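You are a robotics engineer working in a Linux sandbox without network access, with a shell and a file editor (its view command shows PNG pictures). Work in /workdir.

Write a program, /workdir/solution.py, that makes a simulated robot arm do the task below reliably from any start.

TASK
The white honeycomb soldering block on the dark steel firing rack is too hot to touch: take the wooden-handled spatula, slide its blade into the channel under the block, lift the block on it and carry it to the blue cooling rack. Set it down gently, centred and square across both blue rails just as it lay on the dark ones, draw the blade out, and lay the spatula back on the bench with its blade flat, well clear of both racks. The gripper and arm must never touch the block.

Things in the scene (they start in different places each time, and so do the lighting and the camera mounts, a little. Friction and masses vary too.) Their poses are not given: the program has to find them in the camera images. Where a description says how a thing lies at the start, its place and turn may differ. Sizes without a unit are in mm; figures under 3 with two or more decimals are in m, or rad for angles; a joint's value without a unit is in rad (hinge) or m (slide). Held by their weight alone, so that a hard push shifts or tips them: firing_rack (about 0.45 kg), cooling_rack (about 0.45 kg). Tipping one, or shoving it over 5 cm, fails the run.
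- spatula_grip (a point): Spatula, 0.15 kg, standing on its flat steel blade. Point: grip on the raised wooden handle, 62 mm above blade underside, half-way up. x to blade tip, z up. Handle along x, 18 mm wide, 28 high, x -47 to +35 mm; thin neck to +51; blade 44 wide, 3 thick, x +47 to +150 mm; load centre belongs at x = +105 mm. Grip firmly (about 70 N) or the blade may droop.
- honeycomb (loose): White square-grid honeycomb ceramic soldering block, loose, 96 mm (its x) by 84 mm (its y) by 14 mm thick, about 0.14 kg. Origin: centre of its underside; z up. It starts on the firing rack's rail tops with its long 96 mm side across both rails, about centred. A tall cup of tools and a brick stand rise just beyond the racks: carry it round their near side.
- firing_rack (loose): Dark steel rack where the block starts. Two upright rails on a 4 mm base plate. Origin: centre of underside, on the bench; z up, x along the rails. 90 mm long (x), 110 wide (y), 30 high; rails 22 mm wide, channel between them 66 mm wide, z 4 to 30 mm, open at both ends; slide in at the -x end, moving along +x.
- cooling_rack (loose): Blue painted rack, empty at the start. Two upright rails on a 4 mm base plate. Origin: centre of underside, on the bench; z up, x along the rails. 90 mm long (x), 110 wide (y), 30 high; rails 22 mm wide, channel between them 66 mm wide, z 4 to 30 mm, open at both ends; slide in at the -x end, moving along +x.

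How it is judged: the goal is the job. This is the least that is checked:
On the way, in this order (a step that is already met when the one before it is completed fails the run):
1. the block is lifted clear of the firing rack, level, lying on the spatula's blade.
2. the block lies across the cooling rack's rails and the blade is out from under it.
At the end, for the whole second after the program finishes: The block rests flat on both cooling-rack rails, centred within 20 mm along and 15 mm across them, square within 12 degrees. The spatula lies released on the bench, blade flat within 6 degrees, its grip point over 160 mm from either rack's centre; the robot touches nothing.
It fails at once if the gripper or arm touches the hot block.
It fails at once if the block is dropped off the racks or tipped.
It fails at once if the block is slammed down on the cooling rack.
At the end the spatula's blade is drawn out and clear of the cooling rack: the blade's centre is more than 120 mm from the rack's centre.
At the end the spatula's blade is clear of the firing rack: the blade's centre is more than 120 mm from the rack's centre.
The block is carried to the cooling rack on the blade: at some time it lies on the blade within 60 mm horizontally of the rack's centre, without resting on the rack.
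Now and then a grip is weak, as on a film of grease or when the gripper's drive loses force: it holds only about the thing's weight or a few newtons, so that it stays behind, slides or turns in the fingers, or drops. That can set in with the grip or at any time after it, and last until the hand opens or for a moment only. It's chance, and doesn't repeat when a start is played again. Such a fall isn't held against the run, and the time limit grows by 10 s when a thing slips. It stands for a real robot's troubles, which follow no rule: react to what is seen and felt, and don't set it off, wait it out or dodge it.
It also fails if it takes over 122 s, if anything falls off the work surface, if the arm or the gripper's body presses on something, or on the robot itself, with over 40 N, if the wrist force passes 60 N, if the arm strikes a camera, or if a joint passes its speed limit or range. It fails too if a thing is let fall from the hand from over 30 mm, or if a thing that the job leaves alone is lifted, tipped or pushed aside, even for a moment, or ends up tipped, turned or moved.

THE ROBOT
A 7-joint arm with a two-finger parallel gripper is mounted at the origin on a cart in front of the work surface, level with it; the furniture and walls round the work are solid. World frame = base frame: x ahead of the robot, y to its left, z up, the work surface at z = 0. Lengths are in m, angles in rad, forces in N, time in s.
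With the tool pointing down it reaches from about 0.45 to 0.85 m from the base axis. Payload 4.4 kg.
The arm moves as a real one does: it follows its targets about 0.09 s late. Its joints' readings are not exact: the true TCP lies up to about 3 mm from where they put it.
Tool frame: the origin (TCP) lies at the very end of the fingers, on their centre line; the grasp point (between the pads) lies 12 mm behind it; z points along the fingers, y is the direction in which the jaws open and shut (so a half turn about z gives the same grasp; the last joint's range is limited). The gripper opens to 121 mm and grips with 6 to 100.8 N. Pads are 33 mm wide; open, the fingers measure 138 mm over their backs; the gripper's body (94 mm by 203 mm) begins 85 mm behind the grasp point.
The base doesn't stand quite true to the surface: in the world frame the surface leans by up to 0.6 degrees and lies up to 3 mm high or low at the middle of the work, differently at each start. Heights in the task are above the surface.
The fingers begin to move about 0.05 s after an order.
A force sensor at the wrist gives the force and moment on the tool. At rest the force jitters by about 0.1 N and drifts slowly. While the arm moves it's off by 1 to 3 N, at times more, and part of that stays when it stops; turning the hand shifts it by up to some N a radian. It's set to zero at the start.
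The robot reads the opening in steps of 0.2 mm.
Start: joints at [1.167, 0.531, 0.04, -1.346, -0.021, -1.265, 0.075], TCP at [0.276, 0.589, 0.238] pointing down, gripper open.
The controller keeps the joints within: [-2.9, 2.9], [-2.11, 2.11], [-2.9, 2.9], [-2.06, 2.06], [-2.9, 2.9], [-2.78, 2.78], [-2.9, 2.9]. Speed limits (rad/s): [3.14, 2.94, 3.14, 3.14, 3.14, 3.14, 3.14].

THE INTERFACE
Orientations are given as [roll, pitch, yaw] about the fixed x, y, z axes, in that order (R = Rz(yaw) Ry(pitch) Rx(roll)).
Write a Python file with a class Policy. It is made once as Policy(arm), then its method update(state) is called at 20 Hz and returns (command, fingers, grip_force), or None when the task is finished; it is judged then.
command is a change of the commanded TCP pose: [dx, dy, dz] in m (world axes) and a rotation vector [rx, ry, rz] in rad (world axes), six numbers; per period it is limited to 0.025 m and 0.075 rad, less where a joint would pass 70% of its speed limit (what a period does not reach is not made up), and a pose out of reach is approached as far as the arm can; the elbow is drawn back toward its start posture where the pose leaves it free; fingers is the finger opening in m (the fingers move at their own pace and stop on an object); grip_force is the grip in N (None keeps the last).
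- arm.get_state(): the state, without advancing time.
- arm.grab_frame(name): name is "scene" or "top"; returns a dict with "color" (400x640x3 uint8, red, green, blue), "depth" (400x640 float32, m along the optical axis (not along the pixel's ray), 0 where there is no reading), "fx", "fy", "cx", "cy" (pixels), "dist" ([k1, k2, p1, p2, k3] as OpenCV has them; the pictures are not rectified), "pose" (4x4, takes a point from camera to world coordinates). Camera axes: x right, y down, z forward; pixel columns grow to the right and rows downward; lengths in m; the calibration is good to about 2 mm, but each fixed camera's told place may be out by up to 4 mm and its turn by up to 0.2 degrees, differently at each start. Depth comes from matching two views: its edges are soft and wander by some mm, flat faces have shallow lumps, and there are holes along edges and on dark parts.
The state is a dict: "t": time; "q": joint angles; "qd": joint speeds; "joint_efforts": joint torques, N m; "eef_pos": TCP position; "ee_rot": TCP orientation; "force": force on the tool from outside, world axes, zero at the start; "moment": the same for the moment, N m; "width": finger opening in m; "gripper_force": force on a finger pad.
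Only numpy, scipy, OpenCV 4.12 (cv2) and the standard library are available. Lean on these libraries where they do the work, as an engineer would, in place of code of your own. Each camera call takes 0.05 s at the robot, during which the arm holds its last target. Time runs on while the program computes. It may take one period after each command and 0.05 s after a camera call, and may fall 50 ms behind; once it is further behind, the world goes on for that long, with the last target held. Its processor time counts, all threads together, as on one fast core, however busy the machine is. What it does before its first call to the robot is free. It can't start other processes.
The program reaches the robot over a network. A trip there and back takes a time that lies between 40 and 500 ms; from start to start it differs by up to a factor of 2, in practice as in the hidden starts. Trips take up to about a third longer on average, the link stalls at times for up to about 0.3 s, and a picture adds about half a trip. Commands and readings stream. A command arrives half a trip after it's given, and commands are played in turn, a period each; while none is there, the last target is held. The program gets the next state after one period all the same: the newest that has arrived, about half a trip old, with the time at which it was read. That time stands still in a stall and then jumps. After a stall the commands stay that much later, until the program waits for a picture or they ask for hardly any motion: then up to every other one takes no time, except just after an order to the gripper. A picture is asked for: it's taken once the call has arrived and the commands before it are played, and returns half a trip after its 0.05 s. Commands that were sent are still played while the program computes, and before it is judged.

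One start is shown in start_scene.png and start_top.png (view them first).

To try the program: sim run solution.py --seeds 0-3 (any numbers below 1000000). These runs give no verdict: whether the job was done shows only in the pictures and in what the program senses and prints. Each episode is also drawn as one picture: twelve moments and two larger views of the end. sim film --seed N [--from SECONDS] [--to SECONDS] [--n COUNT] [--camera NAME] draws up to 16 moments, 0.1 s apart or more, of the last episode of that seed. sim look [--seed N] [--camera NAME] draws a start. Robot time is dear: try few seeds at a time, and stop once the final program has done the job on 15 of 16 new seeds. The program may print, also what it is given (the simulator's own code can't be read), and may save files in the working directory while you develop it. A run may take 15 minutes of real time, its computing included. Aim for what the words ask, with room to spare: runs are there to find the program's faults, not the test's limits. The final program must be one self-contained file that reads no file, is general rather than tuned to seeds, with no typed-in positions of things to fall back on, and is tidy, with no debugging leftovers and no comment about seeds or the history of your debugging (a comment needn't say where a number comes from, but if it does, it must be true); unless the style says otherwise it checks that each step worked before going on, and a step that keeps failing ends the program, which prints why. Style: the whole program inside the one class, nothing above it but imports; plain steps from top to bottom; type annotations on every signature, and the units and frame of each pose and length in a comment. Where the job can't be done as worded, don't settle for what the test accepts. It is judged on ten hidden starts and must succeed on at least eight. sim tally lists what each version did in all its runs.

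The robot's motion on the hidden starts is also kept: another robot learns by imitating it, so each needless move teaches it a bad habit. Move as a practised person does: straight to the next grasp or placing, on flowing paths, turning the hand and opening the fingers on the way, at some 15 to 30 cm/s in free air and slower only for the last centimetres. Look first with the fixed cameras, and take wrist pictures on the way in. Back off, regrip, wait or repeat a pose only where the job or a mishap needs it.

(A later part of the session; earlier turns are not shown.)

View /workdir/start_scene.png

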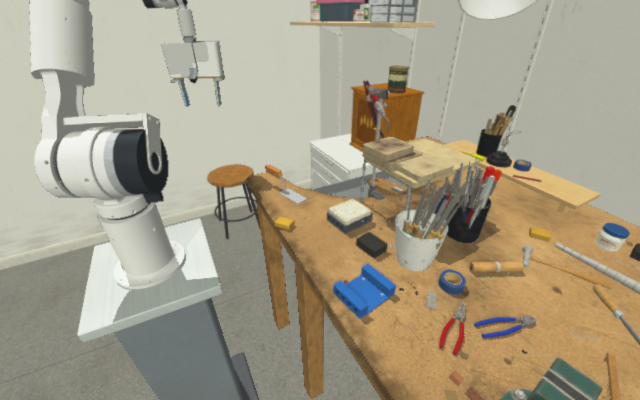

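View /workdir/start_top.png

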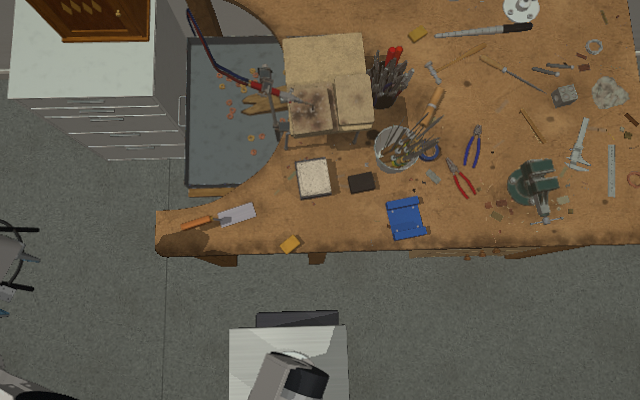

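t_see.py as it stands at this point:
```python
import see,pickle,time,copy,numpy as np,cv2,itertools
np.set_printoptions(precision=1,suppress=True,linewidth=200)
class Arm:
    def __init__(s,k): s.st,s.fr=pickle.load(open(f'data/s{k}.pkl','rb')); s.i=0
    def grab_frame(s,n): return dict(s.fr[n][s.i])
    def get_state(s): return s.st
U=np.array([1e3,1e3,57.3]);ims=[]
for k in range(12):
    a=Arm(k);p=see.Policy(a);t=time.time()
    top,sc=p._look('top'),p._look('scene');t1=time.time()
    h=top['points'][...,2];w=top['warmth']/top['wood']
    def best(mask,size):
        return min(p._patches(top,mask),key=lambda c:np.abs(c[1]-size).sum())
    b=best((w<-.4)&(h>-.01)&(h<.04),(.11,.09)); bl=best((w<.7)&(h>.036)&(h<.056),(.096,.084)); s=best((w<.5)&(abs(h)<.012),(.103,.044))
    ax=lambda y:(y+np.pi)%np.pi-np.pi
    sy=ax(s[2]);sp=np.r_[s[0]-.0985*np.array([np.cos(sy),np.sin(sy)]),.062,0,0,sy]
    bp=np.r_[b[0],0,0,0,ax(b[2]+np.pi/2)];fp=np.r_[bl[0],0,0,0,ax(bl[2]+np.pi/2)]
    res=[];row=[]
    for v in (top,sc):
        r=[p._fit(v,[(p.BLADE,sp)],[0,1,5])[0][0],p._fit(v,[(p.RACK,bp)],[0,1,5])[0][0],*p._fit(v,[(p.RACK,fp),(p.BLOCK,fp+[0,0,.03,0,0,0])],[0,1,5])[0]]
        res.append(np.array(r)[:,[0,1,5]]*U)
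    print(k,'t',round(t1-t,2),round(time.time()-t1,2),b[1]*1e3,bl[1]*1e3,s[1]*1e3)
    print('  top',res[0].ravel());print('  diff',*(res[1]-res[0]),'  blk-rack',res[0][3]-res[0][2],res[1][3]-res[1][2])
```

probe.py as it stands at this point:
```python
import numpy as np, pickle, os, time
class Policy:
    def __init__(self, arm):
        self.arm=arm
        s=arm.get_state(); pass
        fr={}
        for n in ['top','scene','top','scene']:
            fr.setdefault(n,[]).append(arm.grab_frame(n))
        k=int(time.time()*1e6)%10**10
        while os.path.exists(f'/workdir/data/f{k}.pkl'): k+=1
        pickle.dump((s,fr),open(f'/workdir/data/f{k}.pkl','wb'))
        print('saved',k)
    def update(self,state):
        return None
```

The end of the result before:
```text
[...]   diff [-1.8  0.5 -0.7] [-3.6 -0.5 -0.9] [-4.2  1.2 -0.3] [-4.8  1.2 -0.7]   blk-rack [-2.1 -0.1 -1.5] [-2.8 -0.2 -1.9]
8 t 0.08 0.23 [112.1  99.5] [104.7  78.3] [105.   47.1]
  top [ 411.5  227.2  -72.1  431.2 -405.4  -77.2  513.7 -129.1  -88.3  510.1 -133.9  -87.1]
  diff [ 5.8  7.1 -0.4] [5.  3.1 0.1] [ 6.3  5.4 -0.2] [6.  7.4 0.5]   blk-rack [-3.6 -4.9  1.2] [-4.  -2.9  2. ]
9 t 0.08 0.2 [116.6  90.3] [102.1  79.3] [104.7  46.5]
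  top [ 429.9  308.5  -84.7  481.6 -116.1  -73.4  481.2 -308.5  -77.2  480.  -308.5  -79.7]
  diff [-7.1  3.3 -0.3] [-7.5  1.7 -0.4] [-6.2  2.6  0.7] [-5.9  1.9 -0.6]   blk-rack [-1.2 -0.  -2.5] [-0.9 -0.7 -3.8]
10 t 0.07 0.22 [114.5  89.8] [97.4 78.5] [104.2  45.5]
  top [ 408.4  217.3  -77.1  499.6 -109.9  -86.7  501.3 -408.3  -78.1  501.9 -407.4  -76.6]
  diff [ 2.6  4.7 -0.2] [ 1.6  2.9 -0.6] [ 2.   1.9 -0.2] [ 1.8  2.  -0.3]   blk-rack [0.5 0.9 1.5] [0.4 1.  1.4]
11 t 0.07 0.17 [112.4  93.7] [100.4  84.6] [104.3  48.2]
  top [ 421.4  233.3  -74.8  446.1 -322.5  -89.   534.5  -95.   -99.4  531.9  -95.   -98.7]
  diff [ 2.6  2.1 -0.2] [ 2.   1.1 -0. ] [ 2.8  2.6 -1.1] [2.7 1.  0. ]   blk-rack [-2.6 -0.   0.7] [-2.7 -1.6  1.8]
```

```bash
cd /workdir; cat > solution.py <<'E'
import itertools
from typing import Any, Callable, Iterator

import cv2
import numpy as np
from scipy import ndimage, optimize, spatial, special
from scipy.spatial.transform import Rotation


class Policy:
    View = dict[str, Any]
    Steps = Iterator[tuple[np.ndarray, float, float]]
    Path = list[tuple[np.ndarray, float]]

    BLADE = [((0.047, 0.150), (-0.022, 0.022), (-0.062, -0.059))]
    HANDLE = [((-0.047, 0.035), (-0.009, 0.009), (-0.014, 0.014))]
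    BLOCK = [((-0.042, 0.042), (-0.048, 0.048), (0.0, 0.014))]
    RACK = [((-0.045, 0.045), (-0.055, 0.055), (0.0, 0.004)),
            ((-0.045, 0.045), (-0.055, -0.033), (0.0, 0.030)),
            ((-0.045, 0.045), (0.033, 0.055), (0.0, 0.030))]
    BODY = ((-0.047, 0.047), (-0.102, 0.102), (0.085, 0.210))
    LOAD_COLUMN = ((0.0, 0.150), (-0.050, 0.050), (-0.062, 0.300))
    GRIP_Z, LOAD_X, TIP_X = 0.062, 0.105, 0.150
    RAIL_Z, CHANNEL_Z = 0.030, 0.0155
    MAP_ORIGIN, MAP_SHAPE, CELL = np.array([0.25, -0.65]), (140, 290), 0.004
    PERIOD = 0.05
    OPENING, GRIP_FORCE = 0.055, 75.0
    FAST, CARRY, SLIDE, SLOW, GENTLE = 0.25, 0.18, 0.10, 0.05, 0.02

    class Stop(Exception):
        pass

    def __init__(self, arm: Any) -> None:
        self.arm = arm
        self.state = arm.get_state()
        self.cameras = {}
        self.fingers, self.force = self.state["width"], self.GRIP_FORCE
        self.steps = self._job()

    def update(self, state):
        self.state = state
        try:
            return next(self.steps, None)
        except self.Stop as reason:
            print(f"Stopped: {reason}")
            return None

    def _job(self):
        self._survey()
        yield from self._pick()
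        lane = self._plan_lane(self.firing, self.firing_seat)
        yield from self._follow([(self._raised(self.spatula, 0.012), self.SLIDE)] + self._plan_travel(self._raised(self.spatula, 0.012), lane[0], self.FAST))
        self._check_mouth(lane[0])
        path = [(pose, self.SLIDE) for pose in lane[1:]]
        up, over = self._at_height(self.firing_seat, 0.040), self._at_height(self.cooling_seat, 0.040)
        path += [(self._at_height(self.firing_seat, 0.018), self.GENTLE), (up, self.SLOW)]
        path += self._plan_travel(up, over, self.CARRY, loaded=True)
        path += [(self._at_height(self.cooling_seat, 0.034), self.SLOW), (self._at_height(self.cooling_seat, 0.022), self.GENTLE), (self.cooling_seat, self.SLOW)]
        self._mark(self.firing, self.RACK[0], self.RAIL_Z)
        lane = self._plan_lane(self.cooling, self.cooling_seat)
        self._mark(self.cooling, self.RACK[0], 0.044)
        rest = self._plan_rest(lane[0])
        path += [(pose, self.SLIDE) for pose in lane[-2::-1]]
        path += self._plan_travel(lane[0], self._raised(rest, 0.015), self.FAST)
        path += [(self._raised(rest, 0.0005), 0.035)]
        yield from self._follow(path)
        self.fingers = self.OPENING
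        for _ in range(6):
            yield self._command(self.hand)
        yield from self._follow([(self._raised(rest, 0.07), self.CARRY)])
        self._look("scene")

    def _check_mouth(self, pose):
        self._look("scene")

    def _pick(self):
        above = self._raised(self.spatula, 0.07)
        self.fingers = self.OPENING
        yield from self._follow([(above, self.FAST), (self._raised(self.spatula, 0.02), self.CARRY), (self.spatula, self.SLIDE)])
        self.fingers = 0.0
        while not (self.state["width"] < 0.022 and self.state["gripper_force"] > 30):
            yield self._command(self.hand)

    # Seeing

    def _survey(self):
        top, scene = self._look("top"), self._look("scene")
        frames = np.array([self.cameras[name]["bench"] for name in ("top", "scene")])
        self.bench = Rotation.from_matrix(frames[:, :3, :3]).mean(), frames[:, :3, 3].mean(0)
        self.hand = self._sensed_hand()
        spatula = self._find_spatula(top)
        if spatula is None:
            raise self.Stop("no spatula")
        cooling, block = self._find_cooling(top, spatula[5]), self._find_block(top, spatula[5])
        found = np.array([[*self._fit(view, [(self.BLADE, spatula)]), *self._fit(view, [(self.RACK, cooling)]),
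                           *self._fit(view, [(self.RACK, self._raised(block, -self.RAIL_Z)), (self.BLOCK, block)])]
                          for view in (top, scene)])
        self.found = found
        self.spatula, self.cooling, self.firing, block = found.mean(0)
        for name, view, poses in zip(("top", "scene"), (top, scene), found):
            shift = (found.mean(0) - poses)[1:, :3].mean(0)
            self.cameras[name]["bench"][:3, 3] -= shift
            view["points"] += shift
        self._map(top)
        along, across, _ = self._local(self.firing, block[:3])
        turn = block[5] - self.firing[5]
        self.firing_seat = self._seat(self.firing, along, across / 2, turn / 2)
        self.cooling_seat = self._seat(self.cooling, 0.0, -across / 2, -turn / 2)
        self._plan_lean()

    def _seat(self, rack, along, across, turn):
        load = np.r_[self._place(rack, [along, across, self.CHANNEL_Z]), 0, 0, rack[5] + turn]
        return np.r_[self._place(load, [-self.LOAD_X, 0, self.GRIP_Z]), load[3:]]

    def _look(self, name):
        view = self.arm.grab_frame(name)
        view["matrix"] = np.array([[view["fx"], 0, view["cx"]], [0, view["fy"], view["cy"]], [0, 0, 1]])
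        view["dist"] = np.asarray(view["dist"])
        depth = cv2.medianBlur(view["depth"], 3)
        depth[depth == 0] = np.nan
        if name not in self.cameras:
            pixels = np.mgrid[:depth.shape[1], :depth.shape[0]].T.reshape(-1, 1, 2).astype(np.float32)
            rays = cv2.undistortPoints(pixels, view["matrix"], view["dist"]).reshape(*depth.shape, 2)
            rays = np.dstack([rays, np.ones_like(depth)])
            world = (rays * depth[..., None])[::3, ::3].reshape(-1, 3) @ view["pose"][:3, :3].T + view["pose"][:3, 3]
            self.cameras[name] = {"rays": rays, "bench": self._fit_bench(world)}
        camera = self.cameras[name]
        view["pose"] = np.linalg.inv(camera["bench"]) @ view["pose"]
        view["points"] = (camera["rays"] * depth[..., None]) @ view["pose"][:3, :3].T + view["pose"][:3, 3]
        red, _, blue = cv2.split(view["color"].astype(np.float32))
        warmth = (red - blue) / (red + blue + 8)
        on_bench = (np.abs(view["points"][..., 2]) < 0.003) & (view["points"][..., 0] > 0.3)
        view["warmth"] = warmth / np.median(warmth[on_bench])
        return view

    @staticmethod
    def _fit_bench(points):
        points = points[np.all(np.abs(points - [0.55, 0, 0]) < [0.3, 0.6, 0.02], axis=1)]
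        terms = np.c_[points[:, :2], np.ones(len(points))]
        keep = np.ones(len(points), bool)
        for tolerance in (0.008, 0.005, 0.004, 0.004):
            plane = np.linalg.lstsq(terms[keep], points[keep, 2], rcond=None)[0]
            keep = np.abs(terms @ plane - points[:, 2]) < tolerance
        frame = np.eye(4)
        frame[:3, :3] = Rotation.from_rotvec([plane[1], -plane[0], 0]).as_matrix()
        frame[2, 3] = plane[2]
        return frame

    @staticmethod
    def _patches(view, mask, size):
        mask = cv2.morphologyEx(mask.astype(np.uint8), cv2.MORPH_OPEN, np.ones((3, 3), np.uint8))
        labels, _ = ndimage.label(mask)
        found = []
        for label, window in enumerate(ndimage.find_objects(labels), 1):
            points = view["points"][window][labels[window] == label]
            centre, sides, degrees = cv2.minAreaRect(points[:, :2].astype(np.float32))
            misfit = np.abs(np.sort(sides) - np.sort(size)).max()
            if misfit < 0.025:
                yaw = np.radians(degrees) + (np.pi / 2 if sides[1] > sides[0] else 0)
                found.append((misfit, np.r_[centre, 0, 0, 0, yaw], points))
        return [patch[1:] for patch in sorted(found, key=lambda patch: patch[0])]

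    def _find_spatula(self, top):
        height = top["points"][..., 2]
        raised = top["points"][(height > 0.055) & (height < 0.09) & (top["warmth"] > 0.8)]
        for blade, _ in self._patches(top, (top["warmth"] < 0.5) & (np.abs(height) < 0.012), (0.103, 0.044)):
            for turn in (0, -np.pi):
                pose = blade + [0, 0, 0, 0, 0, turn]
                pose[:3] = self._place(pose, [-np.mean(self.BLADE[0][0]), 0, self.GRIP_Z])
                if np.sum(self._gap(self.HANDLE[0], self._local(pose, raised)) < 0.008) > 60:
                    pose[5] = self._near(pose[5], self.hand[5], 2 * np.pi)
                    return pose
        return None

    def _find_cooling(self, top, heading):
        height = top["points"][..., 2]
        for pose, points in self._patches(top, (top["warmth"] < -0.25) & (np.abs(height - 0.015) < 0.025), (0.11, 0.09)):
            rails = self._local(pose, points[points[:, 2] > 0.018])
            if len(rails) > 200:
                pose[5] = self._near(pose[5] + (np.pi / 2 if rails[:, 0].std() > rails[:, 1].std() else 0), heading, np.pi)
                return pose
        raise self.Stop("no cooling rack")

    def _find_block(self, top, heading):
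        height = top["points"][..., 2]
        for pose, points in self._patches(top, (np.abs(top["warmth"] - 0.3) < 0.45) & (np.abs(height - 0.046) < 0.01), (0.096, 0.084)):
            pose[5] = self._near(pose[5], heading, np.pi / 2)
            return self._raised(pose, self.RAIL_Z)
        raise self.Stop("no block")

    @staticmethod
    def _project(view, points):
        local = (points - view["pose"][:3, 3]) @ view["pose"][:3, :3]
        return cv2.projectPoints(local, np.zeros(3), np.zeros(3), view["matrix"], view["dist"])[0][:, 0]

    def _fit(self, view, parts, free=(0, 1, 5)):
        free = list(free)
        start = np.array([pose for _, pose in parts])
        corners = [np.vstack([list(itertools.product(*box)) for box in boxes]) for boxes, _ in parts]
        seen = np.vstack([self._project(view, self._place(*part)) for part in zip(start, corners)])
        low = np.maximum(seen.min(0).astype(int) - 7, 0)
        high = np.minimum(seen.max(0).astype(int) + 8, view["depth"].shape[::-1])
        window = np.s_[low[1]:high[1], low[0]:high[0]]
        image = view["warmth"][window]
        pixels = np.vstack([np.mgrid[window][::-1].reshape(2, -1), np.ones(image.size)])
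        unit = np.repeat([0.001, 0.01], 3)[free]

        def poses(change):
            moved = start.copy()
            moved[:, free] += change.reshape(len(parts), -1) * unit
            return moved

        def covers(change):
            for part in zip(poses(change), corners):
                outlines = self._project(view, self._place(*part)).reshape(-1, 8, 2)
                outside = np.min([(spatial.ConvexHull(outline).equations @ pixels).max(0) for outline in outlines], axis=0)
                yield special.expit(-outside / 0.4).reshape(image.shape)

        def misfit(change, blur):
            drawn = np.ones(image.shape)
            for cover, shade in zip(covers(change), shades):
                drawn += cover * (shade - drawn)
            return np.ravel(np.gradient(cv2.GaussianBlur(drawn - image, (0, 0), blur)))

        change = np.zeros(len(parts) * len(free))
        shades = [np.percentile(image[cover > 0.9], 50 if i == len(parts) - 1 else 15) for i, cover in enumerate(covers(change))]
        for blur in (2.0, 0.8):
            change = optimize.least_squares(misfit, change, args=(blur,), xtol=1e-2, ftol=1e-3, max_nfev=10).x
        return poses(change)

    def _map(self, top):
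        points = top["points"][top["points"][..., 2] > -0.015]
        points = points[self._gap(((-0.06, 0.16), (-0.03, 0.03), (-0.1, 0.1)), self._local(self.spatula, points)) > 0]
        cells = self._cells(points)
        inside = np.all((cells > 0) & (cells < np.array(self.MAP_SHAPE) - 1), axis=1)
        heights = np.full(self.MAP_SHAPE, -1.0)
        np.maximum.at(heights, tuple(cells[inside].T), points[inside, 2])
        self.heights = ndimage.median_filter(heights, 3)
        self._mark(self.spatula, ((0.037, 0.16), (-0.03, 0.03), (0, 0)), 0.0)
        tall = self.heights > 0.06
        tall[::2] = tall[:, ::2] = False
        self.tall = np.c_[self.MAP_ORIGIN + self.CELL * np.argwhere(tall), self.heights[tall]]
        self.tall = self.tall[self.tall[:, 0] < 0.72]

    def _cells(self, points):
        cells = np.rint((points[..., :2] - self.MAP_ORIGIN) / self.CELL).astype(int)
        return np.clip(cells, 0, np.array(self.MAP_SHAPE) - 1)

    def _mark(self, pose, box, height):
        self.heights[tuple(self._cells(self._place(pose, self._underside(box))).T)] = height

    @staticmethod
    def _underside(box, margin=0.0, step=0.003):
        x, y = (np.linspace(low - margin, high + margin, int((high - low + 2 * margin) / step) + 2) for low, high in box[:2])
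        return np.stack(np.meshgrid(x, y, box[2][0], indexing="ij"), -1).reshape(-1, 3)

    # Planning

    def _strain(self, poses, lean, loaded=False):
        poses = np.atleast_2d(poses)
        hands = Rotation.from_euler("xyz", poses[:, 3:] + [0, lean, 0]).as_matrix()
        near = self.tall[np.all(np.abs(self.tall[:, :2] - poses[:, :2].mean(0)) < np.ptp(poses[:, :2], axis=0) / 2 + 0.22, axis=1)]
        offsets = near - poses[:, None, :3]
        gaps = self._gap(self.BODY, offsets @ hands).min(1, initial=1.0)
        blade_gaps = self._gap(self.LOAD_COLUMN, offsets @ Rotation.from_euler("xyz", poses[:, 3:]).as_matrix()).min(1, initial=1.0)
        wrists = poses[:, :3] + 0.364 * hands[:, :, 2]
        reach = np.linalg.norm(wrists - [0, 0, 0.287], axis=1)
        return (np.maximum(1 - gaps / 0.035, 0) ** 2 * 4 + np.maximum(1 - blade_gaps / 0.03, 0) ** 2 * 4
                + np.maximum((0.49 - reach) / 0.04, 0) ** 2)

    def _plan_lean(self):
        seats = [self.firing_seat, self.cooling_seat]
        poses = np.array([self.spatula] + seats + [self._raised(seat, 0.035) for seat in seats]
                         + [np.r_[self._place(seat, [-0.08, 0, 0]), seat[3:]] for seat in seats])
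        lean = min(np.radians([0, -8, 8, -16, -24, -32]), key=lambda lean: self._strain(poses, lean).sum() + 1.5 * abs(lean))
        self.trim = np.array([0, 0, 0, 0, lean, 0])

    def _plan_lane(self, rack, seat):
        tip = self._local(rack, self._place(seat, [self.TIP_X, 0, -self.GRIP_Z]))
        xs, ys = np.arange(-0.2, 0.06, 0.002), np.arange(-0.03, 0.031, 0.003)
        strip = np.stack(np.meshgrid(xs, ys + tip[1], 0.0, indexing="ij"), -1).reshape(-1, 3)
        floor = self.heights[tuple(self._cells(self._place(rack, strip)).T)].reshape(len(xs), -1).max(1)
        floor = np.where(xs < -0.056, floor, 0)
        floor = ndimage.maximum_filter1d(np.where(floor > 0.008, floor, 0.0), 7)
        floor[xs > -0.048] = 0.004
        back = np.linspace(0, 0.103, 36)
        best = None
        for pitch, start in itertools.product(np.radians([0, 3, 6, 9, 12, 15]), (-0.08, -0.06)):
            def pose(x, z, pitch):
                at = np.r_[self._place(rack, [x, tip[1], z]), 0, pitch, seat[5]]
                return np.r_[self._place(at, [-self.TIP_X, 0, self.GRIP_Z]), at[3:]]
            strain = self._strain(pose(start, self.CHANNEL_Z, pitch), self.trim[4])[0]
            for mouth, level in itertools.product(self.CHANNEL_Z + np.arange(-2, 8, 1.5) / 1000 + 0.0005, (-0.03, -0.005, 0.015, 0.03)):
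                keys = np.array([[x, mouth - (x + 0.045) * np.tan(pitch), pitch] for x in (start, level)] + [[tip[0], tip[2], 0]])
                x = np.linspace(start, tip[0], 30)
                z, angle = (np.interp(x, keys[:, 0], keys[:, i])[:, None] for i in (1, 2))
                bx, bz = x[:, None] - back * np.cos(angle), z + back * np.sin(angle)
                below = (bz - np.interp(bx, xs, floor)).min()
                above = (self.RAIL_Z - 0.003 - bz)[bx > -0.05].min()
                cost = strain + ((0.012 - min(below, above, 0.012)) / 0.004) ** 2 + 2 * pitch + 10 * (start + 0.08)
                if best is None or cost < best[0]:
                    best = cost, min(below, above), keys
        self.lane_info = best
        if best[1] < 0.001:
            raise self.Stop("the way into the channel is blocked")
        return [pose(*key) for key in best[2]]

    def _plan_travel(self, start, goal, speed, loaded=False):
        share = np.linspace(0, 1, 21)[:, None]
        line = start + share * (goal - start)
        def bowed(bows):
            poses = line.copy()
            poses[:, :1] += 3 * share * (1 - share) * ((1 - share) * bows[0] + share * bows[1])
            return poses
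        def cost(bows):
            poses = bowed(bows)
            return self._strain(poses[1:-1] + [0, 0, 0.015, 0, 0, 0], self.trim[4]).mean() + 5 * np.linalg.norm(np.diff(poses[:, :2], axis=0), axis=1).sum()
        poses = bowed(min(itertools.product(np.arange(-0.12, 0.091, 0.03), repeat=2), key=cost))
        under = self._underside(self.BLADE[0], 0.010, 0.006)
        if loaded:
            under = np.vstack([under, self._underside(self.BLOCK[0], 0.010, 0.006) + [self.LOAD_X, 0, 0.003 - self.GRIP_Z]])
        for pose in poses[1:-1]:
            points = self._place(pose, under)
            heights = self.heights[tuple(self._cells(points).T)]
            pose[2] += max((np.where(heights < 0.06, heights, 0) + 0.018 - points[:, 2]).max(), 0)
        way = np.r_[0, np.cumsum(np.linalg.norm(np.diff(poses[:, :2], axis=0), axis=1))]
        z = np.minimum(np.maximum.accumulate(poses[:, 2]), np.maximum.accumulate(poses[::-1, 2])[::-1])
        poses[:, 2] = (z - 0.3 * np.abs(way[:, None] - way)).max(1)
        return [(poses[0], self.SLIDE)] + [(pose, speed) for pose in poses[1:]] + [(goal, self.SLIDE)]

    def _plan_rest(self, start):
        free = np.abs(self.heights) < 0.008
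        room = ndimage.distance_transform_edt(free) * self.CELL
        handle_room = ndimage.distance_transform_edt(self.heights < 0.02) * self.CELL
        best = None
        xy = self.MAP_ORIGIN + self.CELL * np.argwhere(np.ones(self.MAP_SHAPE, bool)[::3, ::3]) * 3
        candidates = []
        for yaw in (self.spatula[5], start[5]):
            at = np.array([0, 0, self.GRIP_Z, 0, 0, yaw])
            blade = self._place(at, self._underside(self.BLADE[0], step=0.015))[:, :2]
            good = room[tuple(self._cells(xy[:, None] + blade).T)].min(0) > 0.015
            good &= handle_room[tuple(self._cells(xy).T)] > 0.05
            for rack in (self.firing, self.cooling):
                good &= np.linalg.norm(xy - rack[:2], axis=1) > 0.2
                good &= np.linalg.norm(xy + blade.mean(0) - rack[:2], axis=1) > 0.165
            candidates += [at + np.r_[spot, 0, 0, 0, 0] for spot in xy[good]]
        if not candidates:
            raise self.Stop("no free place")
        candidates = np.array(candidates)
        way = np.linalg.norm(candidates[:, :2] - start[:2], axis=1)
        return candidates[np.argmin(way + 0.3 * self._strain(candidates, self.trim[4]) + 0.5 * np.linalg.norm(candidates[:, :2] - self.spatula[:2], axis=1))]

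    # Moving

    def _follow(self, path):
        poses = np.array([self.hand] + [pose + self.trim for pose, _ in path])
        legs = np.diff(poses, axis=0)
        times = np.maximum(np.linalg.norm(legs[:, :3], axis=1) / [speed for _, speed in path], np.linalg.norm(legs[:, 3:], axis=1) / 0.7)
        times = np.r_[0, np.cumsum(times + 1e-6)]
        window = np.hanning(11)
        clock = np.arange(-9, times[-1] / self.PERIOD + 10) * self.PERIOD
        smooth = np.array([np.convolve(np.interp(clock, times, values), window / window.sum(), "valid") for values in poses.T]).T
        for pose in smooth[1:]:
            yield self._command(pose)

    def _command(self, pose):
        turn = Rotation.from_euler("xyz", pose[3:]) * Rotation.from_euler("xyz", self.hand[3:]).inv()
        shift = self._place(pose, [0, 0, -0.012]) - self._place(self.hand, [0, 0, -0.012])
        self.hand = pose
        return self.bench[0].apply([shift, turn.as_rotvec()]).ravel(), self.fingers, self.force

    def _sensed_hand(self):
        turn = self.bench[0].inv() * Rotation.from_euler("xyz", self.state["ee_rot"]) * Rotation.from_euler("y", np.pi)
        tcp = self.bench[0].inv().apply(self.state["eef_pos"] - self.bench[1])
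        return np.r_[tcp + turn.apply([0, 0, 0.012]), turn.as_euler("xyz")]

    # Geometry

    @staticmethod
    def _place(pose, points):
        return Rotation.from_euler("xyz", pose[3:]).apply(points) + pose[:3]

    @staticmethod
    def _local(pose, points):
        return Rotation.from_euler("xyz", pose[3:]).apply(points - pose[:3], inverse=True)

    @staticmethod
    def _gap(box, points):
        low, high = np.array(box).T
        return np.linalg.norm(points - np.clip(points, low, high), axis=-1)

    @staticmethod
    def _raised(pose, rise):
        return pose + [0, 0, rise, 0, 0, 0]

    def _at_height(self, pose, height):
        return np.r_[pose[:2], height + self.GRIP_Z, pose[3:]]

    @staticmethod
    def _near(angle, target, period):
        return angle - period * np.round((angle - target) / period)
E
cat > t_plan.py <<'E'
import solution,pickle,time,sys,numpy as np,cv2
from scipy.spatial.transform import Rotation as R
np.set_printoptions(precision=1,suppress=True,linewidth=200)
class Arm:
    def __init__(s,k): s.st,s.fr=pickle.load(open(f'data/s{k}.pkl','rb')); s.i=0
    def grab_frame(s,n): return dict(s.fr[n][s.i])
    def get_state(s): return s.st
ims=[]
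for k in map(int,sys.argv[1:]):
    a=Arm(k);p=solution.Policy(a);H=[];T=[];L=[]
    o=p._plan_lane
    def pl(*x):
        r=o(*x);L.append((round(p.lane_info[1]*1e3,1),(p.lane_info[2]*[1e3,1e3,57.3]).round(0).tolist()[:2]));return r
    p._plan_lane=pl
    st=dict(a.st)
    while True:
        t=time.process_time();c=p.update(st);T.append(time.process_time()-t)
        if c is None:break
        H.append(p.hand.copy())
        if c[1]==0: st.update(width=.018,gripper_force=70)
    H=np.array(H);S=H-p.trim
    hands=R.from_euler('xyz',H[:,3:]).as_matrix()
    gap=p._gap(p.BODY,(p.tall-H[:,None,:3])@hands).min(1)[25:]
    cg=p._gap(p.LOAD_COLUMN,(p.tall-S[:,None,:3])@R.from_euler('xyz',S[:,3:]).as_matrix()).min(1)[25:]
    reach=np.linalg.norm(H[:,:3]+.364*hands[:,:,2]-[0,0,.287],axis=1)
    print(k,'T',len(H)/20,'cpu',[round(t,2) for t in T if t>.03],'lean',round(p.trim[4]*57.3),'gap',round(gap.min()*1e3),round(cg.min()*1e3),'reach',reach.min().round(3),L)
    im=cv2.applyColorMap(np.clip((p.heights+.01)/.1*255,0,255).astype(np.uint8),cv2.COLORMAP_TURBO);im=cv2.resize(im,None,fx=2,fy=2,interpolation=0)
    px=lambda q:tuple(((q[:2]-p.MAP_ORIGIN)/.002).astype(int)[::-1].tolist())
    for s in S:
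        cv2.circle(im,px(s),1,(255,255,255),-1);cv2.circle(im,px(p._place(s,[.105,0,-.062])),1,(0,0,0),-1)
    im=np.ascontiguousarray(im[::-1,::-1]);z=np.zeros((90,580,3),np.uint8)
    for i,s in enumerate(S): cv2.circle(z,(i*580//len(S),int(89-(p._place(s,[.15,0,-.062])[2])*1e3)),1,(255,255,255),-1)
    cv2.putText(im,str(k),(5,20),0,.7,(0,255,255),2);ims.append(np.vstack([im,z]))
while len(ims)%3: ims.append(ims[0]*0)
cv2.imwrite('pics/p.png',np.vstack([np.hstack(ims[i:i+3]) for i in range(0,len(ims),3)]))
E
OMP_NUM_THREADS=1 python3 t_plan.py $(seq 0 11)
```

View /workdir/pics/p.png

```text
0 T 13.0 cpu [0.33, 0.04, 0.12] lean -8 gap 13 24 reach 0.474 [(np.float64(11.5), [[-80.0, 16.0, 0.0], [-30.0, 16.0, 0.0]]), (np.float64(9.3), [[-60.0, 17.0, 6.0], [-30.0, 14.0, 6.0]])]
1 T 12.6 cpu [0.32, 0.04, 0.1] lean -8 gap 11 12 reach 0.472 [(np.float64(8.3), [[-60.0, 18.0, 9.0], [-30.0, 13.0, 9.0]]), (np.float64(11.5), [[-80.0, 16.0, 0.0], [-30.0, 16.0, 0.0]])]
2 T 13.3 cpu [0.32, 0.03, 0.13] lean -8 gap 31 31 reach 0.489 [(np.float64(11.5), [[-80.0, 16.0, 0.0], [-30.0, 16.0, 0.0]]), (np.float64(11.5), [[-80.0, 16.0, 0.0], [-30.0, 16.0, 0.0]])]
3 T 12.8 cpu [0.32, 0.04, 0.09] lean 8 gap 32 50 reach 0.478 [(np.float64(10.4), [[-60.0, 16.0, 3.0], [-30.0, 15.0, 3.0]]), (np.float64(11.5), [[-80.0, 16.0, 0.0], [-30.0, 16.0, 0.0]])]
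4 T 13.45 cpu [0.29, 0.04, 0.14] lean -32 gap 27 25 reach 0.452 [(np.float64(11.5), [[-80.0, 16.0, 0.0], [-30.0, 16.0, 0.0]]), (np.float64(11.5), [[-80.0, 16.0, 0.0], [-30.0, 16.0, 0.0]])]
5 T 13.2 cpu [0.32, 0.06, 0.12] lean -16 gap 20 16 reach 0.477 [(np.float64(11.5), [[-80.0, 16.0, 0.0], [-30.0, 16.0, 0.0]]), (np.float64(11.5), [[-80.0, 16.0, 0.0], [-30.0, 16.0, 0.0]])]
6 T 12.95 cpu [0.28, 0.03, 0.13] lean 0 gap 36 21 reach 0.486 [(np.float64(11.5), [[-80.0, 16.0, 0.0], [-30.0, 16.0, 0.0]]), (np.float64(11.5), [[-80.0, 16.0, 0.0], [-30.0, 16.0, 0.0]])]
7 T 16.4 cpu [0.32, 0.05, 0.14] lean 0 gap 0 0 reach 0.486 [(np.float64(11.5), [[-80.0, 16.0, 0.0], [-30.0, 16.0, 0.0]]), (np.float64(11.5), [[-80.0, 16.0, 0.0], [-30.0, 16.0, 0.0]])]
8 T 13.05 cpu [0.32, 0.05, 0.15] lean 0 gap 16 34 reach 0.484 [(np.float64(11.5), [[-80.0, 16.0, 0.0], [-30.0, 16.0, 0.0]]), (np.float64(10.4), [[-60.0, 16.0, 3.0], [-30.0, 15.0, 3.0]])]
9 T 12.1 cpu [0.32, 0.04, 0.11] lean 8 gap 59 23 reach 0.458 [(np.float64(6.3), [[-80.0, 24.0, 12.0], [-30.0, 14.0, 12.0]]), (np.float64(11.5), [[-80.0, 16.0, 0.0], [-30.0, 16.0, 0.0]])]
10 T 13.15 cpu [0.35, 0.05, 0.11] lean -24 gap 32 21 reach 0.473 [(np.float64(6.2), [[-80.0, 26.0, 12.0], [-5.0, 10.0, 12.0]]), (np.float64(11.5), [[-80.0, 16.0, 0.0], [-30.0, 16.0, 0.0]])]
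11 T 12.7 cpu [0.3, 0.04, 0.15] lean -32 gap 16 21 reach 0.457 [(np.float64(11.5), [[-80.0, 16.0, 0.0], [-30.0, 16.0, 0.0]]), (np.float64(11.5), [[-60.0, 16.0, 0.0], [-30.0, 16.0, 0.0]])]
```

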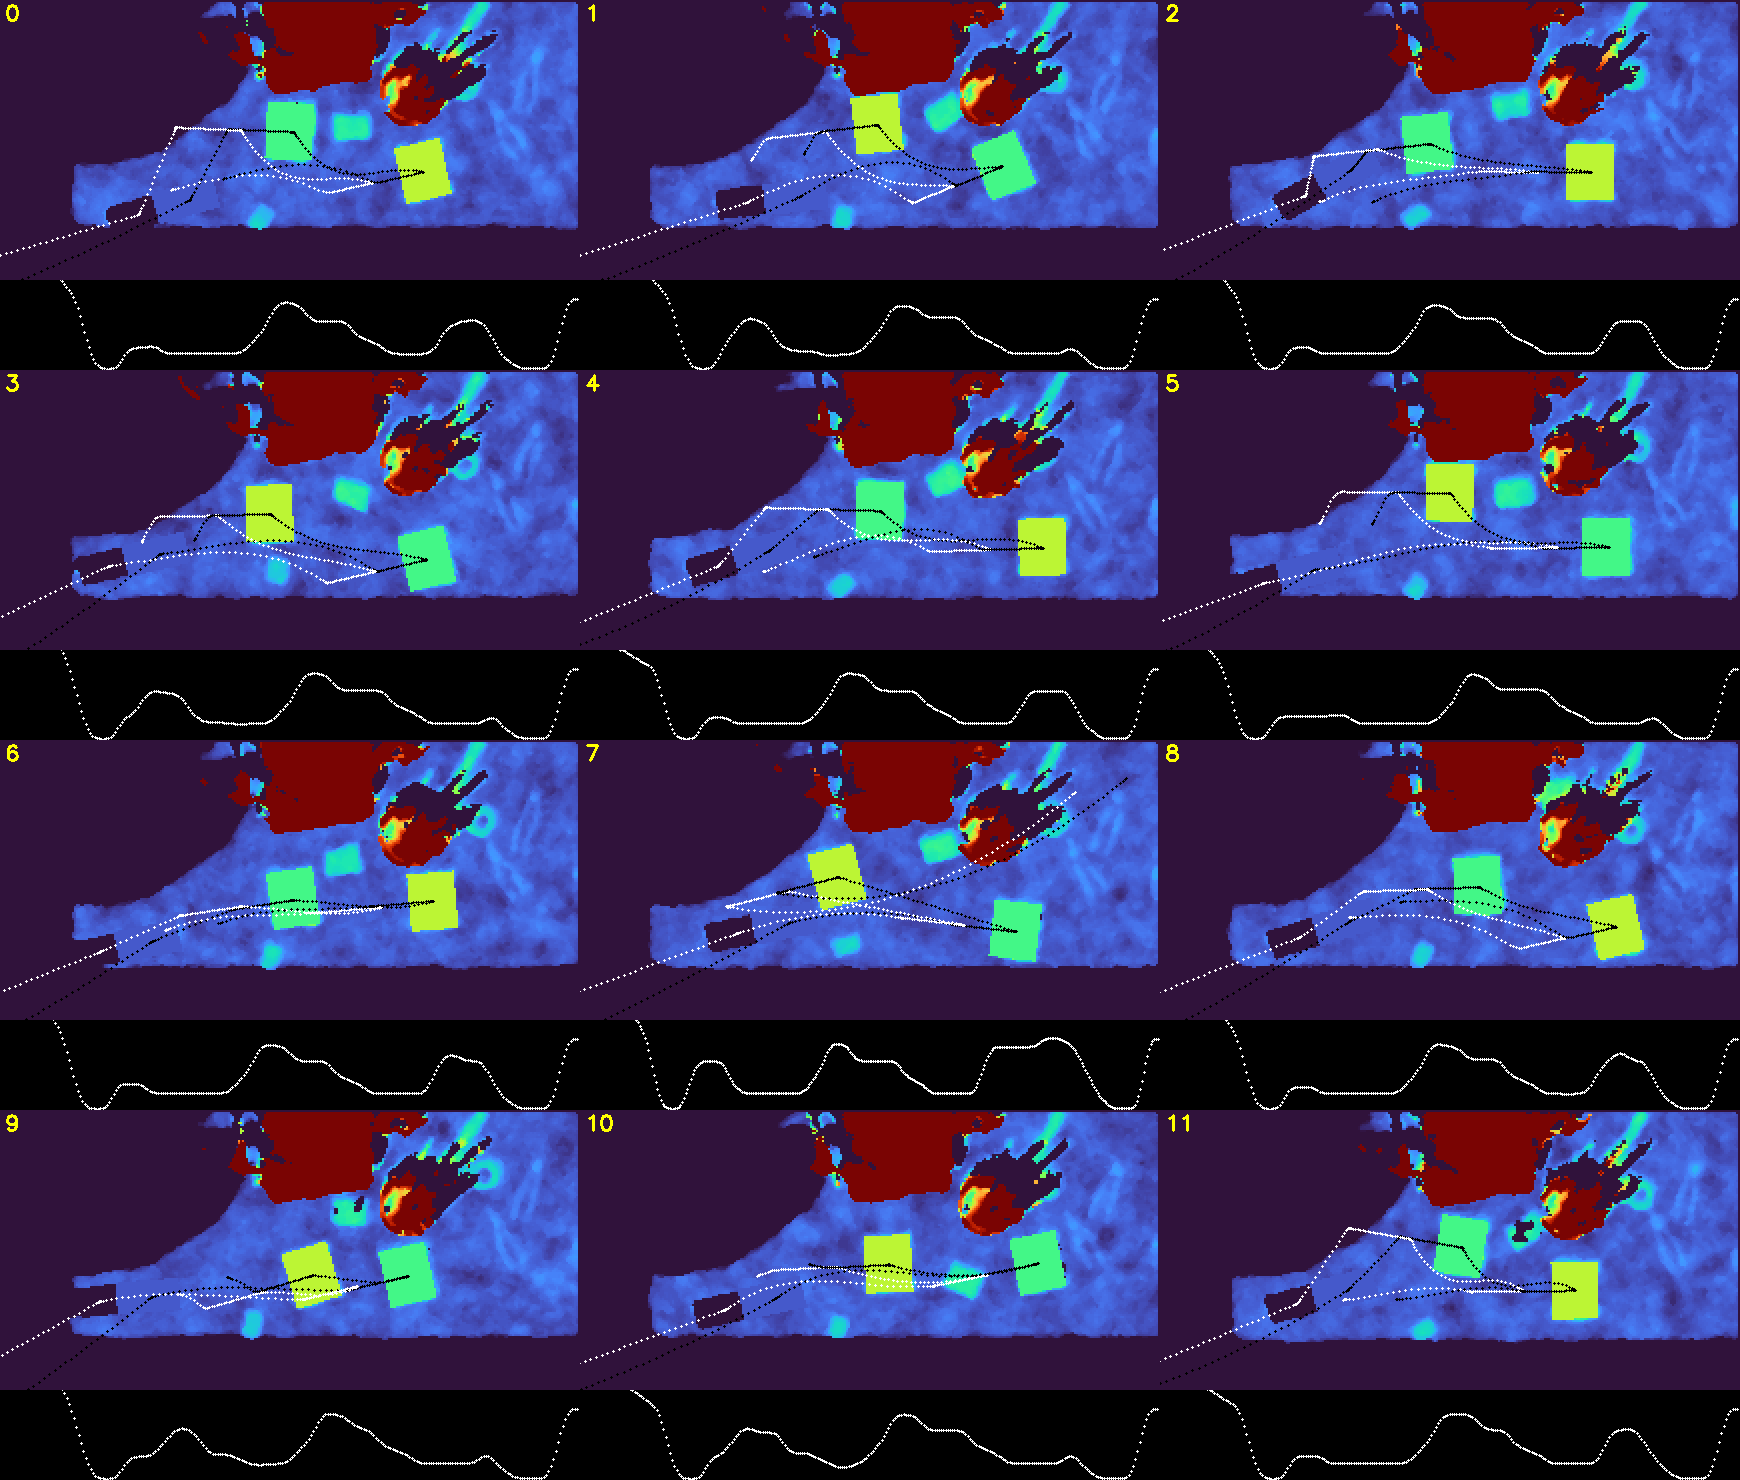

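```bash
cd /workdir; python3 - <<'E'
s=open('solution.py').read()
s=s.replace("""        self.heights = ndimage.median_filter(heights, 3)
        self._mark(self.spatula, ((0.037, 0.16), (-0.03, 0.03), (0, 0)), 0.0)
""","""        heights = ndimage.median_filter(heights, 3)
        holes = ndimage.binary_closing(heights > -1, np.ones((11, 11))) & (heights == -1)
        self.heights = np.where(holes, ndimage.maximum_filter(np.where(heights < 0.06, heights, 0), 11), heights)
        self._mark(self.spatula, ((0.037, 0.16), (-0.03, 0.03), (0, 0)), 0.0)
""")
s=s.replace("""        points = points[self._gap(((-0.06, 0.16), (-0.03, 0.03), (-0.1, 0.1)), self._local(self.spatula, points)) > 0]
""","""        points = points[self._gap(((-0.07, 0.07), (-0.03, 0.03), (-0.058, 0.1)), self._local(self.spatula, points)) > 0]
""")
open('solution.py','w').write(s)
E
cat > wrap.py <<'E'

import pickle as _pk, time as _tm
_Base = Policy
class _Arm:
    def __init__(s, arm, log): s.a=arm; s.log=log
    def get_state(s): return s.a.get_state()
    def grab_frame(s, n):
        f=s.a.grab_frame(n); s.log['frames'].append((n,len(s.log['steps']),{k:(v.copy() if hasattr(v,'copy') else v) for k,v in f.items()},s.a.get_state())); return f
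class Policy(_Base):
    def __init__(self, arm):
        self._log={'frames':[],'steps':[],'start':arm.get_state()}
        super().__init__(_Arm(arm,self._log))
    def update(self, state):
        try: c=super().update(state)
        except Exception:
            import traceback; print(traceback.format_exc()); c=None
        self._log['steps'].append((state,self.hand.copy(),self._sensed_hand(),self.fingers,getattr(self,'trim',np.zeros(6)).copy()))
        if c is None:
            for n in ('scene','top'): self.arm.grab_frame(n)
            self._log['vars']={k:v for k,v in vars(self).items() if isinstance(v,(np.ndarray,float,int))}
            k=int(_tm.time()*1e6)%10**10; _pk.dump(self._log,open(f'/workdir/data/f{k}.pkl','wb')); print('saved',k)
        return c
E
cat > go.sh <<'E'
#!/bin/bash
cd /workdir; cat solution.py wrap.py $2 > dev.py; sim run dev.py --seeds $1 > run.log; grep -v saved run.log
python3 - <<'P'
import re,os
t=open('/workdir/run.log').read()
for blk in re.split(r'(?m)^(?=seed \d+: )',t):
    m=re.match(r'seed (\d+):.*?saved (\d+)',blk,re.S)
    if m: os.rename(f'/workdir/data/f{m[2]}.pkl',f'/workdir/data/r{m[1]}.pkl')
P
E
chmod +x go.sh; OMP_NUM_THREADS=1 python3 t_plan.py 4 7 9 10 11 && ./go.sh 3-4; python3 -c "import matplotlib"
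```

```text
4 T 13.45 cpu [0.31, 0.04, 0.13] lean -32 gap 27 25 reach 0.452 [(np.float64(11.5), [[-80.0, 16.0, 0.0], [-30.0, 16.0, 0.0]]), (np.float64(11.5), [[-80.0, 16.0, 0.0], [-30.0, 16.0, 0.0]])]
7 T 13.3 cpu [0.3, 0.05, 0.11] lean 0 gap 32 35 reach 0.486 [(np.float64(11.5), [[-80.0, 16.0, 0.0], [-30.0, 16.0, 0.0]]), (np.float64(11.5), [[-80.0, 16.0, 0.0], [-30.0, 16.0, 0.0]])]
9 T 12.1 cpu [0.33, 0.05, 0.11] lean 8 gap 59 23 reach 0.458 [(np.float64(6.3), [[-80.0, 24.0, 12.0], [-30.0, 14.0, 12.0]]), (np.float64(11.5), [[-80.0, 16.0, 0.0], [-30.0, 16.0, 0.0]])]
10 T 13.15 cpu [0.32, 0.06, 0.11] lean -24 gap 32 21 reach 0.473 [(np.float64(6.2), [[-80.0, 26.0, 12.0], [-5.0, 10.0, 12.0]]), (np.float64(11.5), [[-80.0, 16.0, 0.0], [-30.0, 16.0, 0.0]])]
11 T 12.7 cpu [0.3, 0.04, 0.13] lean -32 gap 16 21 reach 0.457 [(np.float64(11.5), [[-80.0, 16.0, 0.0], [-30.0, 16.0, 0.0]]), (np.float64(11.5), [[-60.0, 16.0, 0.0], [-30.0, 16.0, 0.0]])]
seed 3: ran (18.33 s, 0.4 s of it while the program computed)
  peaks (forces smoothed over 0.04 s; joint_speed as a share of its limit): {'wrist_N': 5.54, 'joint_speed': 0.36}
  printed:
seed 4: ran (18.52 s, 0.38 s of it while the program computed)
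  peaks (forces smoothed over 0.04 s; joint_speed as a share of its limit): {'wrist_N': 5.17, 'joint_speed': 0.2}
  printed:
seed 3 drawn, picture: /workdir/pics/film_17_3.png
seed 4 drawn, picture: /workdir/pics/film_17_4.png
2 run
Traceback (most recent call last):
  File "<string>", line 1, in <module>
    import matplotlib
ModuleNotFoundError: No module named 'matplotlib'
```

View /workdir/pics/film_17_4.png

```bash
cd /workdir; cat > lg.py <<'E'
import pickle,sys,numpy as np,cv2
from scipy.spatial.transform import Rotation as R
def series(k):
    L=pickle.load(open(f'data/r{k}.pkl','rb'));S=L['steps']
    t=np.array([s[0]['t'] for s in S]);H=np.array([s[2] for s in S]);C=np.array([s[1] for s in S]);tr=np.array([s[4] for s in S])
    Y=R.from_euler('z',H[:,5:6]).inv()
    return L,dict(t=t,H=H,C=C,tr=tr,M=Y.apply([s[0]['moment'] for s in S]),F=Y.apply([s[0]['force'] for s in S]),w=np.array([s[0]['width'] for s in S]),g=np.array([s[0]['gripper_force'] for s in S]),q=np.array([s[0]['q'] for s in S]))
def panel(t,ys,lo,hi,name,W=900,Hh=190):
    im=np.full((Hh,W,3),255,np.uint8);X=lambda v:(v/t[-1]*(W-1)).astype(int);Y=lambda v:((hi-np.asarray(v))/(hi-lo)*(Hh-1)).astype(int)
    for s in range(int(t[-1])+1): x=int(s/t[-1]*W);cv2.line(im,(x,0),(x,Hh),(225,)*3);cv2.putText(im,str(s),(x,Hh-2),0,.35,(0,0,0))
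    for v in np.linspace(lo,hi,7): cv2.line(im,(0,int(Y(v))),(W,int(Y(v))),(225,)*3);cv2.putText(im,f'{v:.3g}',(0,int(Y(v))+4),0,.35,(0,0,0))
    for y,c in zip(ys,[(0,0,220),(0,160,0),(220,0,0),(0,0,0)]): cv2.polylines(im,[np.c_[X(t),Y(y)].astype(np.int32)],False,c,1,cv2.LINE_AA)
    cv2.putText(im,name,(60,12),0,.45,(0,0,0));return im
if __name__=='__main__':
  cols=[]
  for k in sys.argv[1:]:
    L,d=series(k);t=d['t'];H=d['H'];M=d['M'].copy();M[:,1]-=1.62*np.sin(-H[:,4])*0
    i=np.argmax(d['g']>1);M0=M[i-3:i].mean(0)
    cols.append(np.vstack([panel(t,[(H[:,2]-.062)*1e3,H[:,4]*57.3,d['w']*1e3,d['g']],-40,80,f'{k} z pitch width grip'),panel(t,(M-M0).T,-.3,.6,'M'),panel(t,d['F'].T,-6,6,'F'),panel(t,d['q'][:,[2,3,6,0]].T,-3,1.5,'q3 q4 q7 q1')]))
    print(k,'end err',((d['C'][-1]-H[-1])*1e3).round(1),[(n,i,round(s['t'],2)) for n,i,f,s in L['frames']])
  while len(cols)%2: cols.append(cols[0]*0)
  cv2.imwrite('pics/g.png',np.vstack([np.hstack(cols[i:i+2]) for i in range(0,len(cols),2)]))
E
python3 lg.py 3 4
```

View /workdir/pics/g.png

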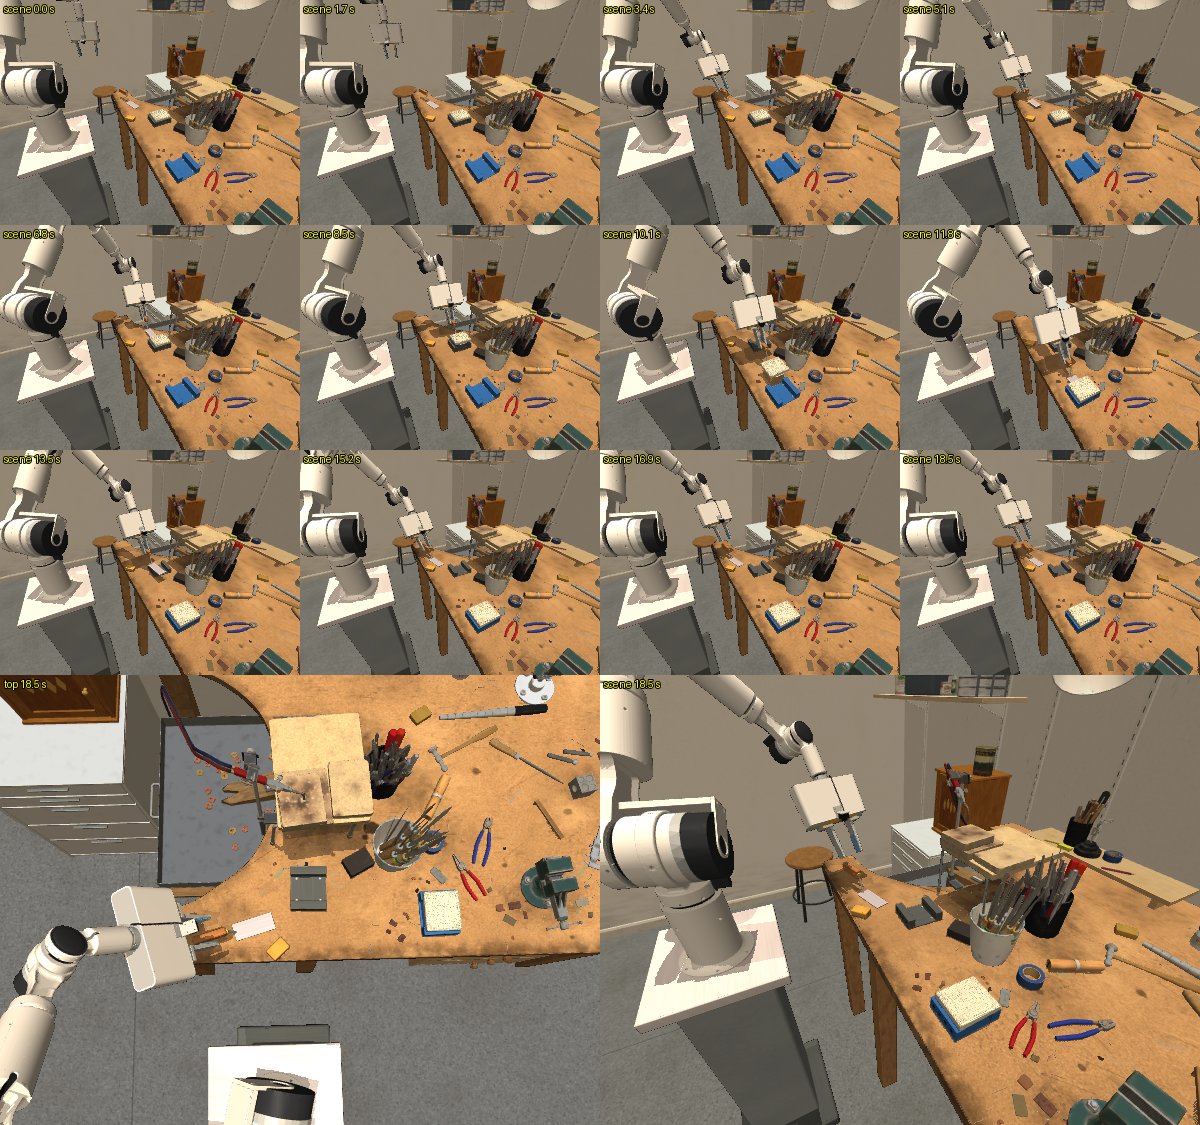

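```text
3 end err [ 0.2  0.  36.6  1.  -1.   0.6] [('top', 0, 0.37), ('scene', 0, 0.96), ('scene', 108, 7.15), ('scene', 269, 15.82), ('scene', 270, 16.36), ('top', 270, 16.88)]
4 end err [-0.1  0.2 24.9 -0.7 -1.4  1.2] [('top', 0, 0.3), ('scene', 0, 0.78), ('scene', 89, 6.03), ('scene', 282, 16.24), ('scene', 283, 16.67), ('top', 283, 17.1)]
```

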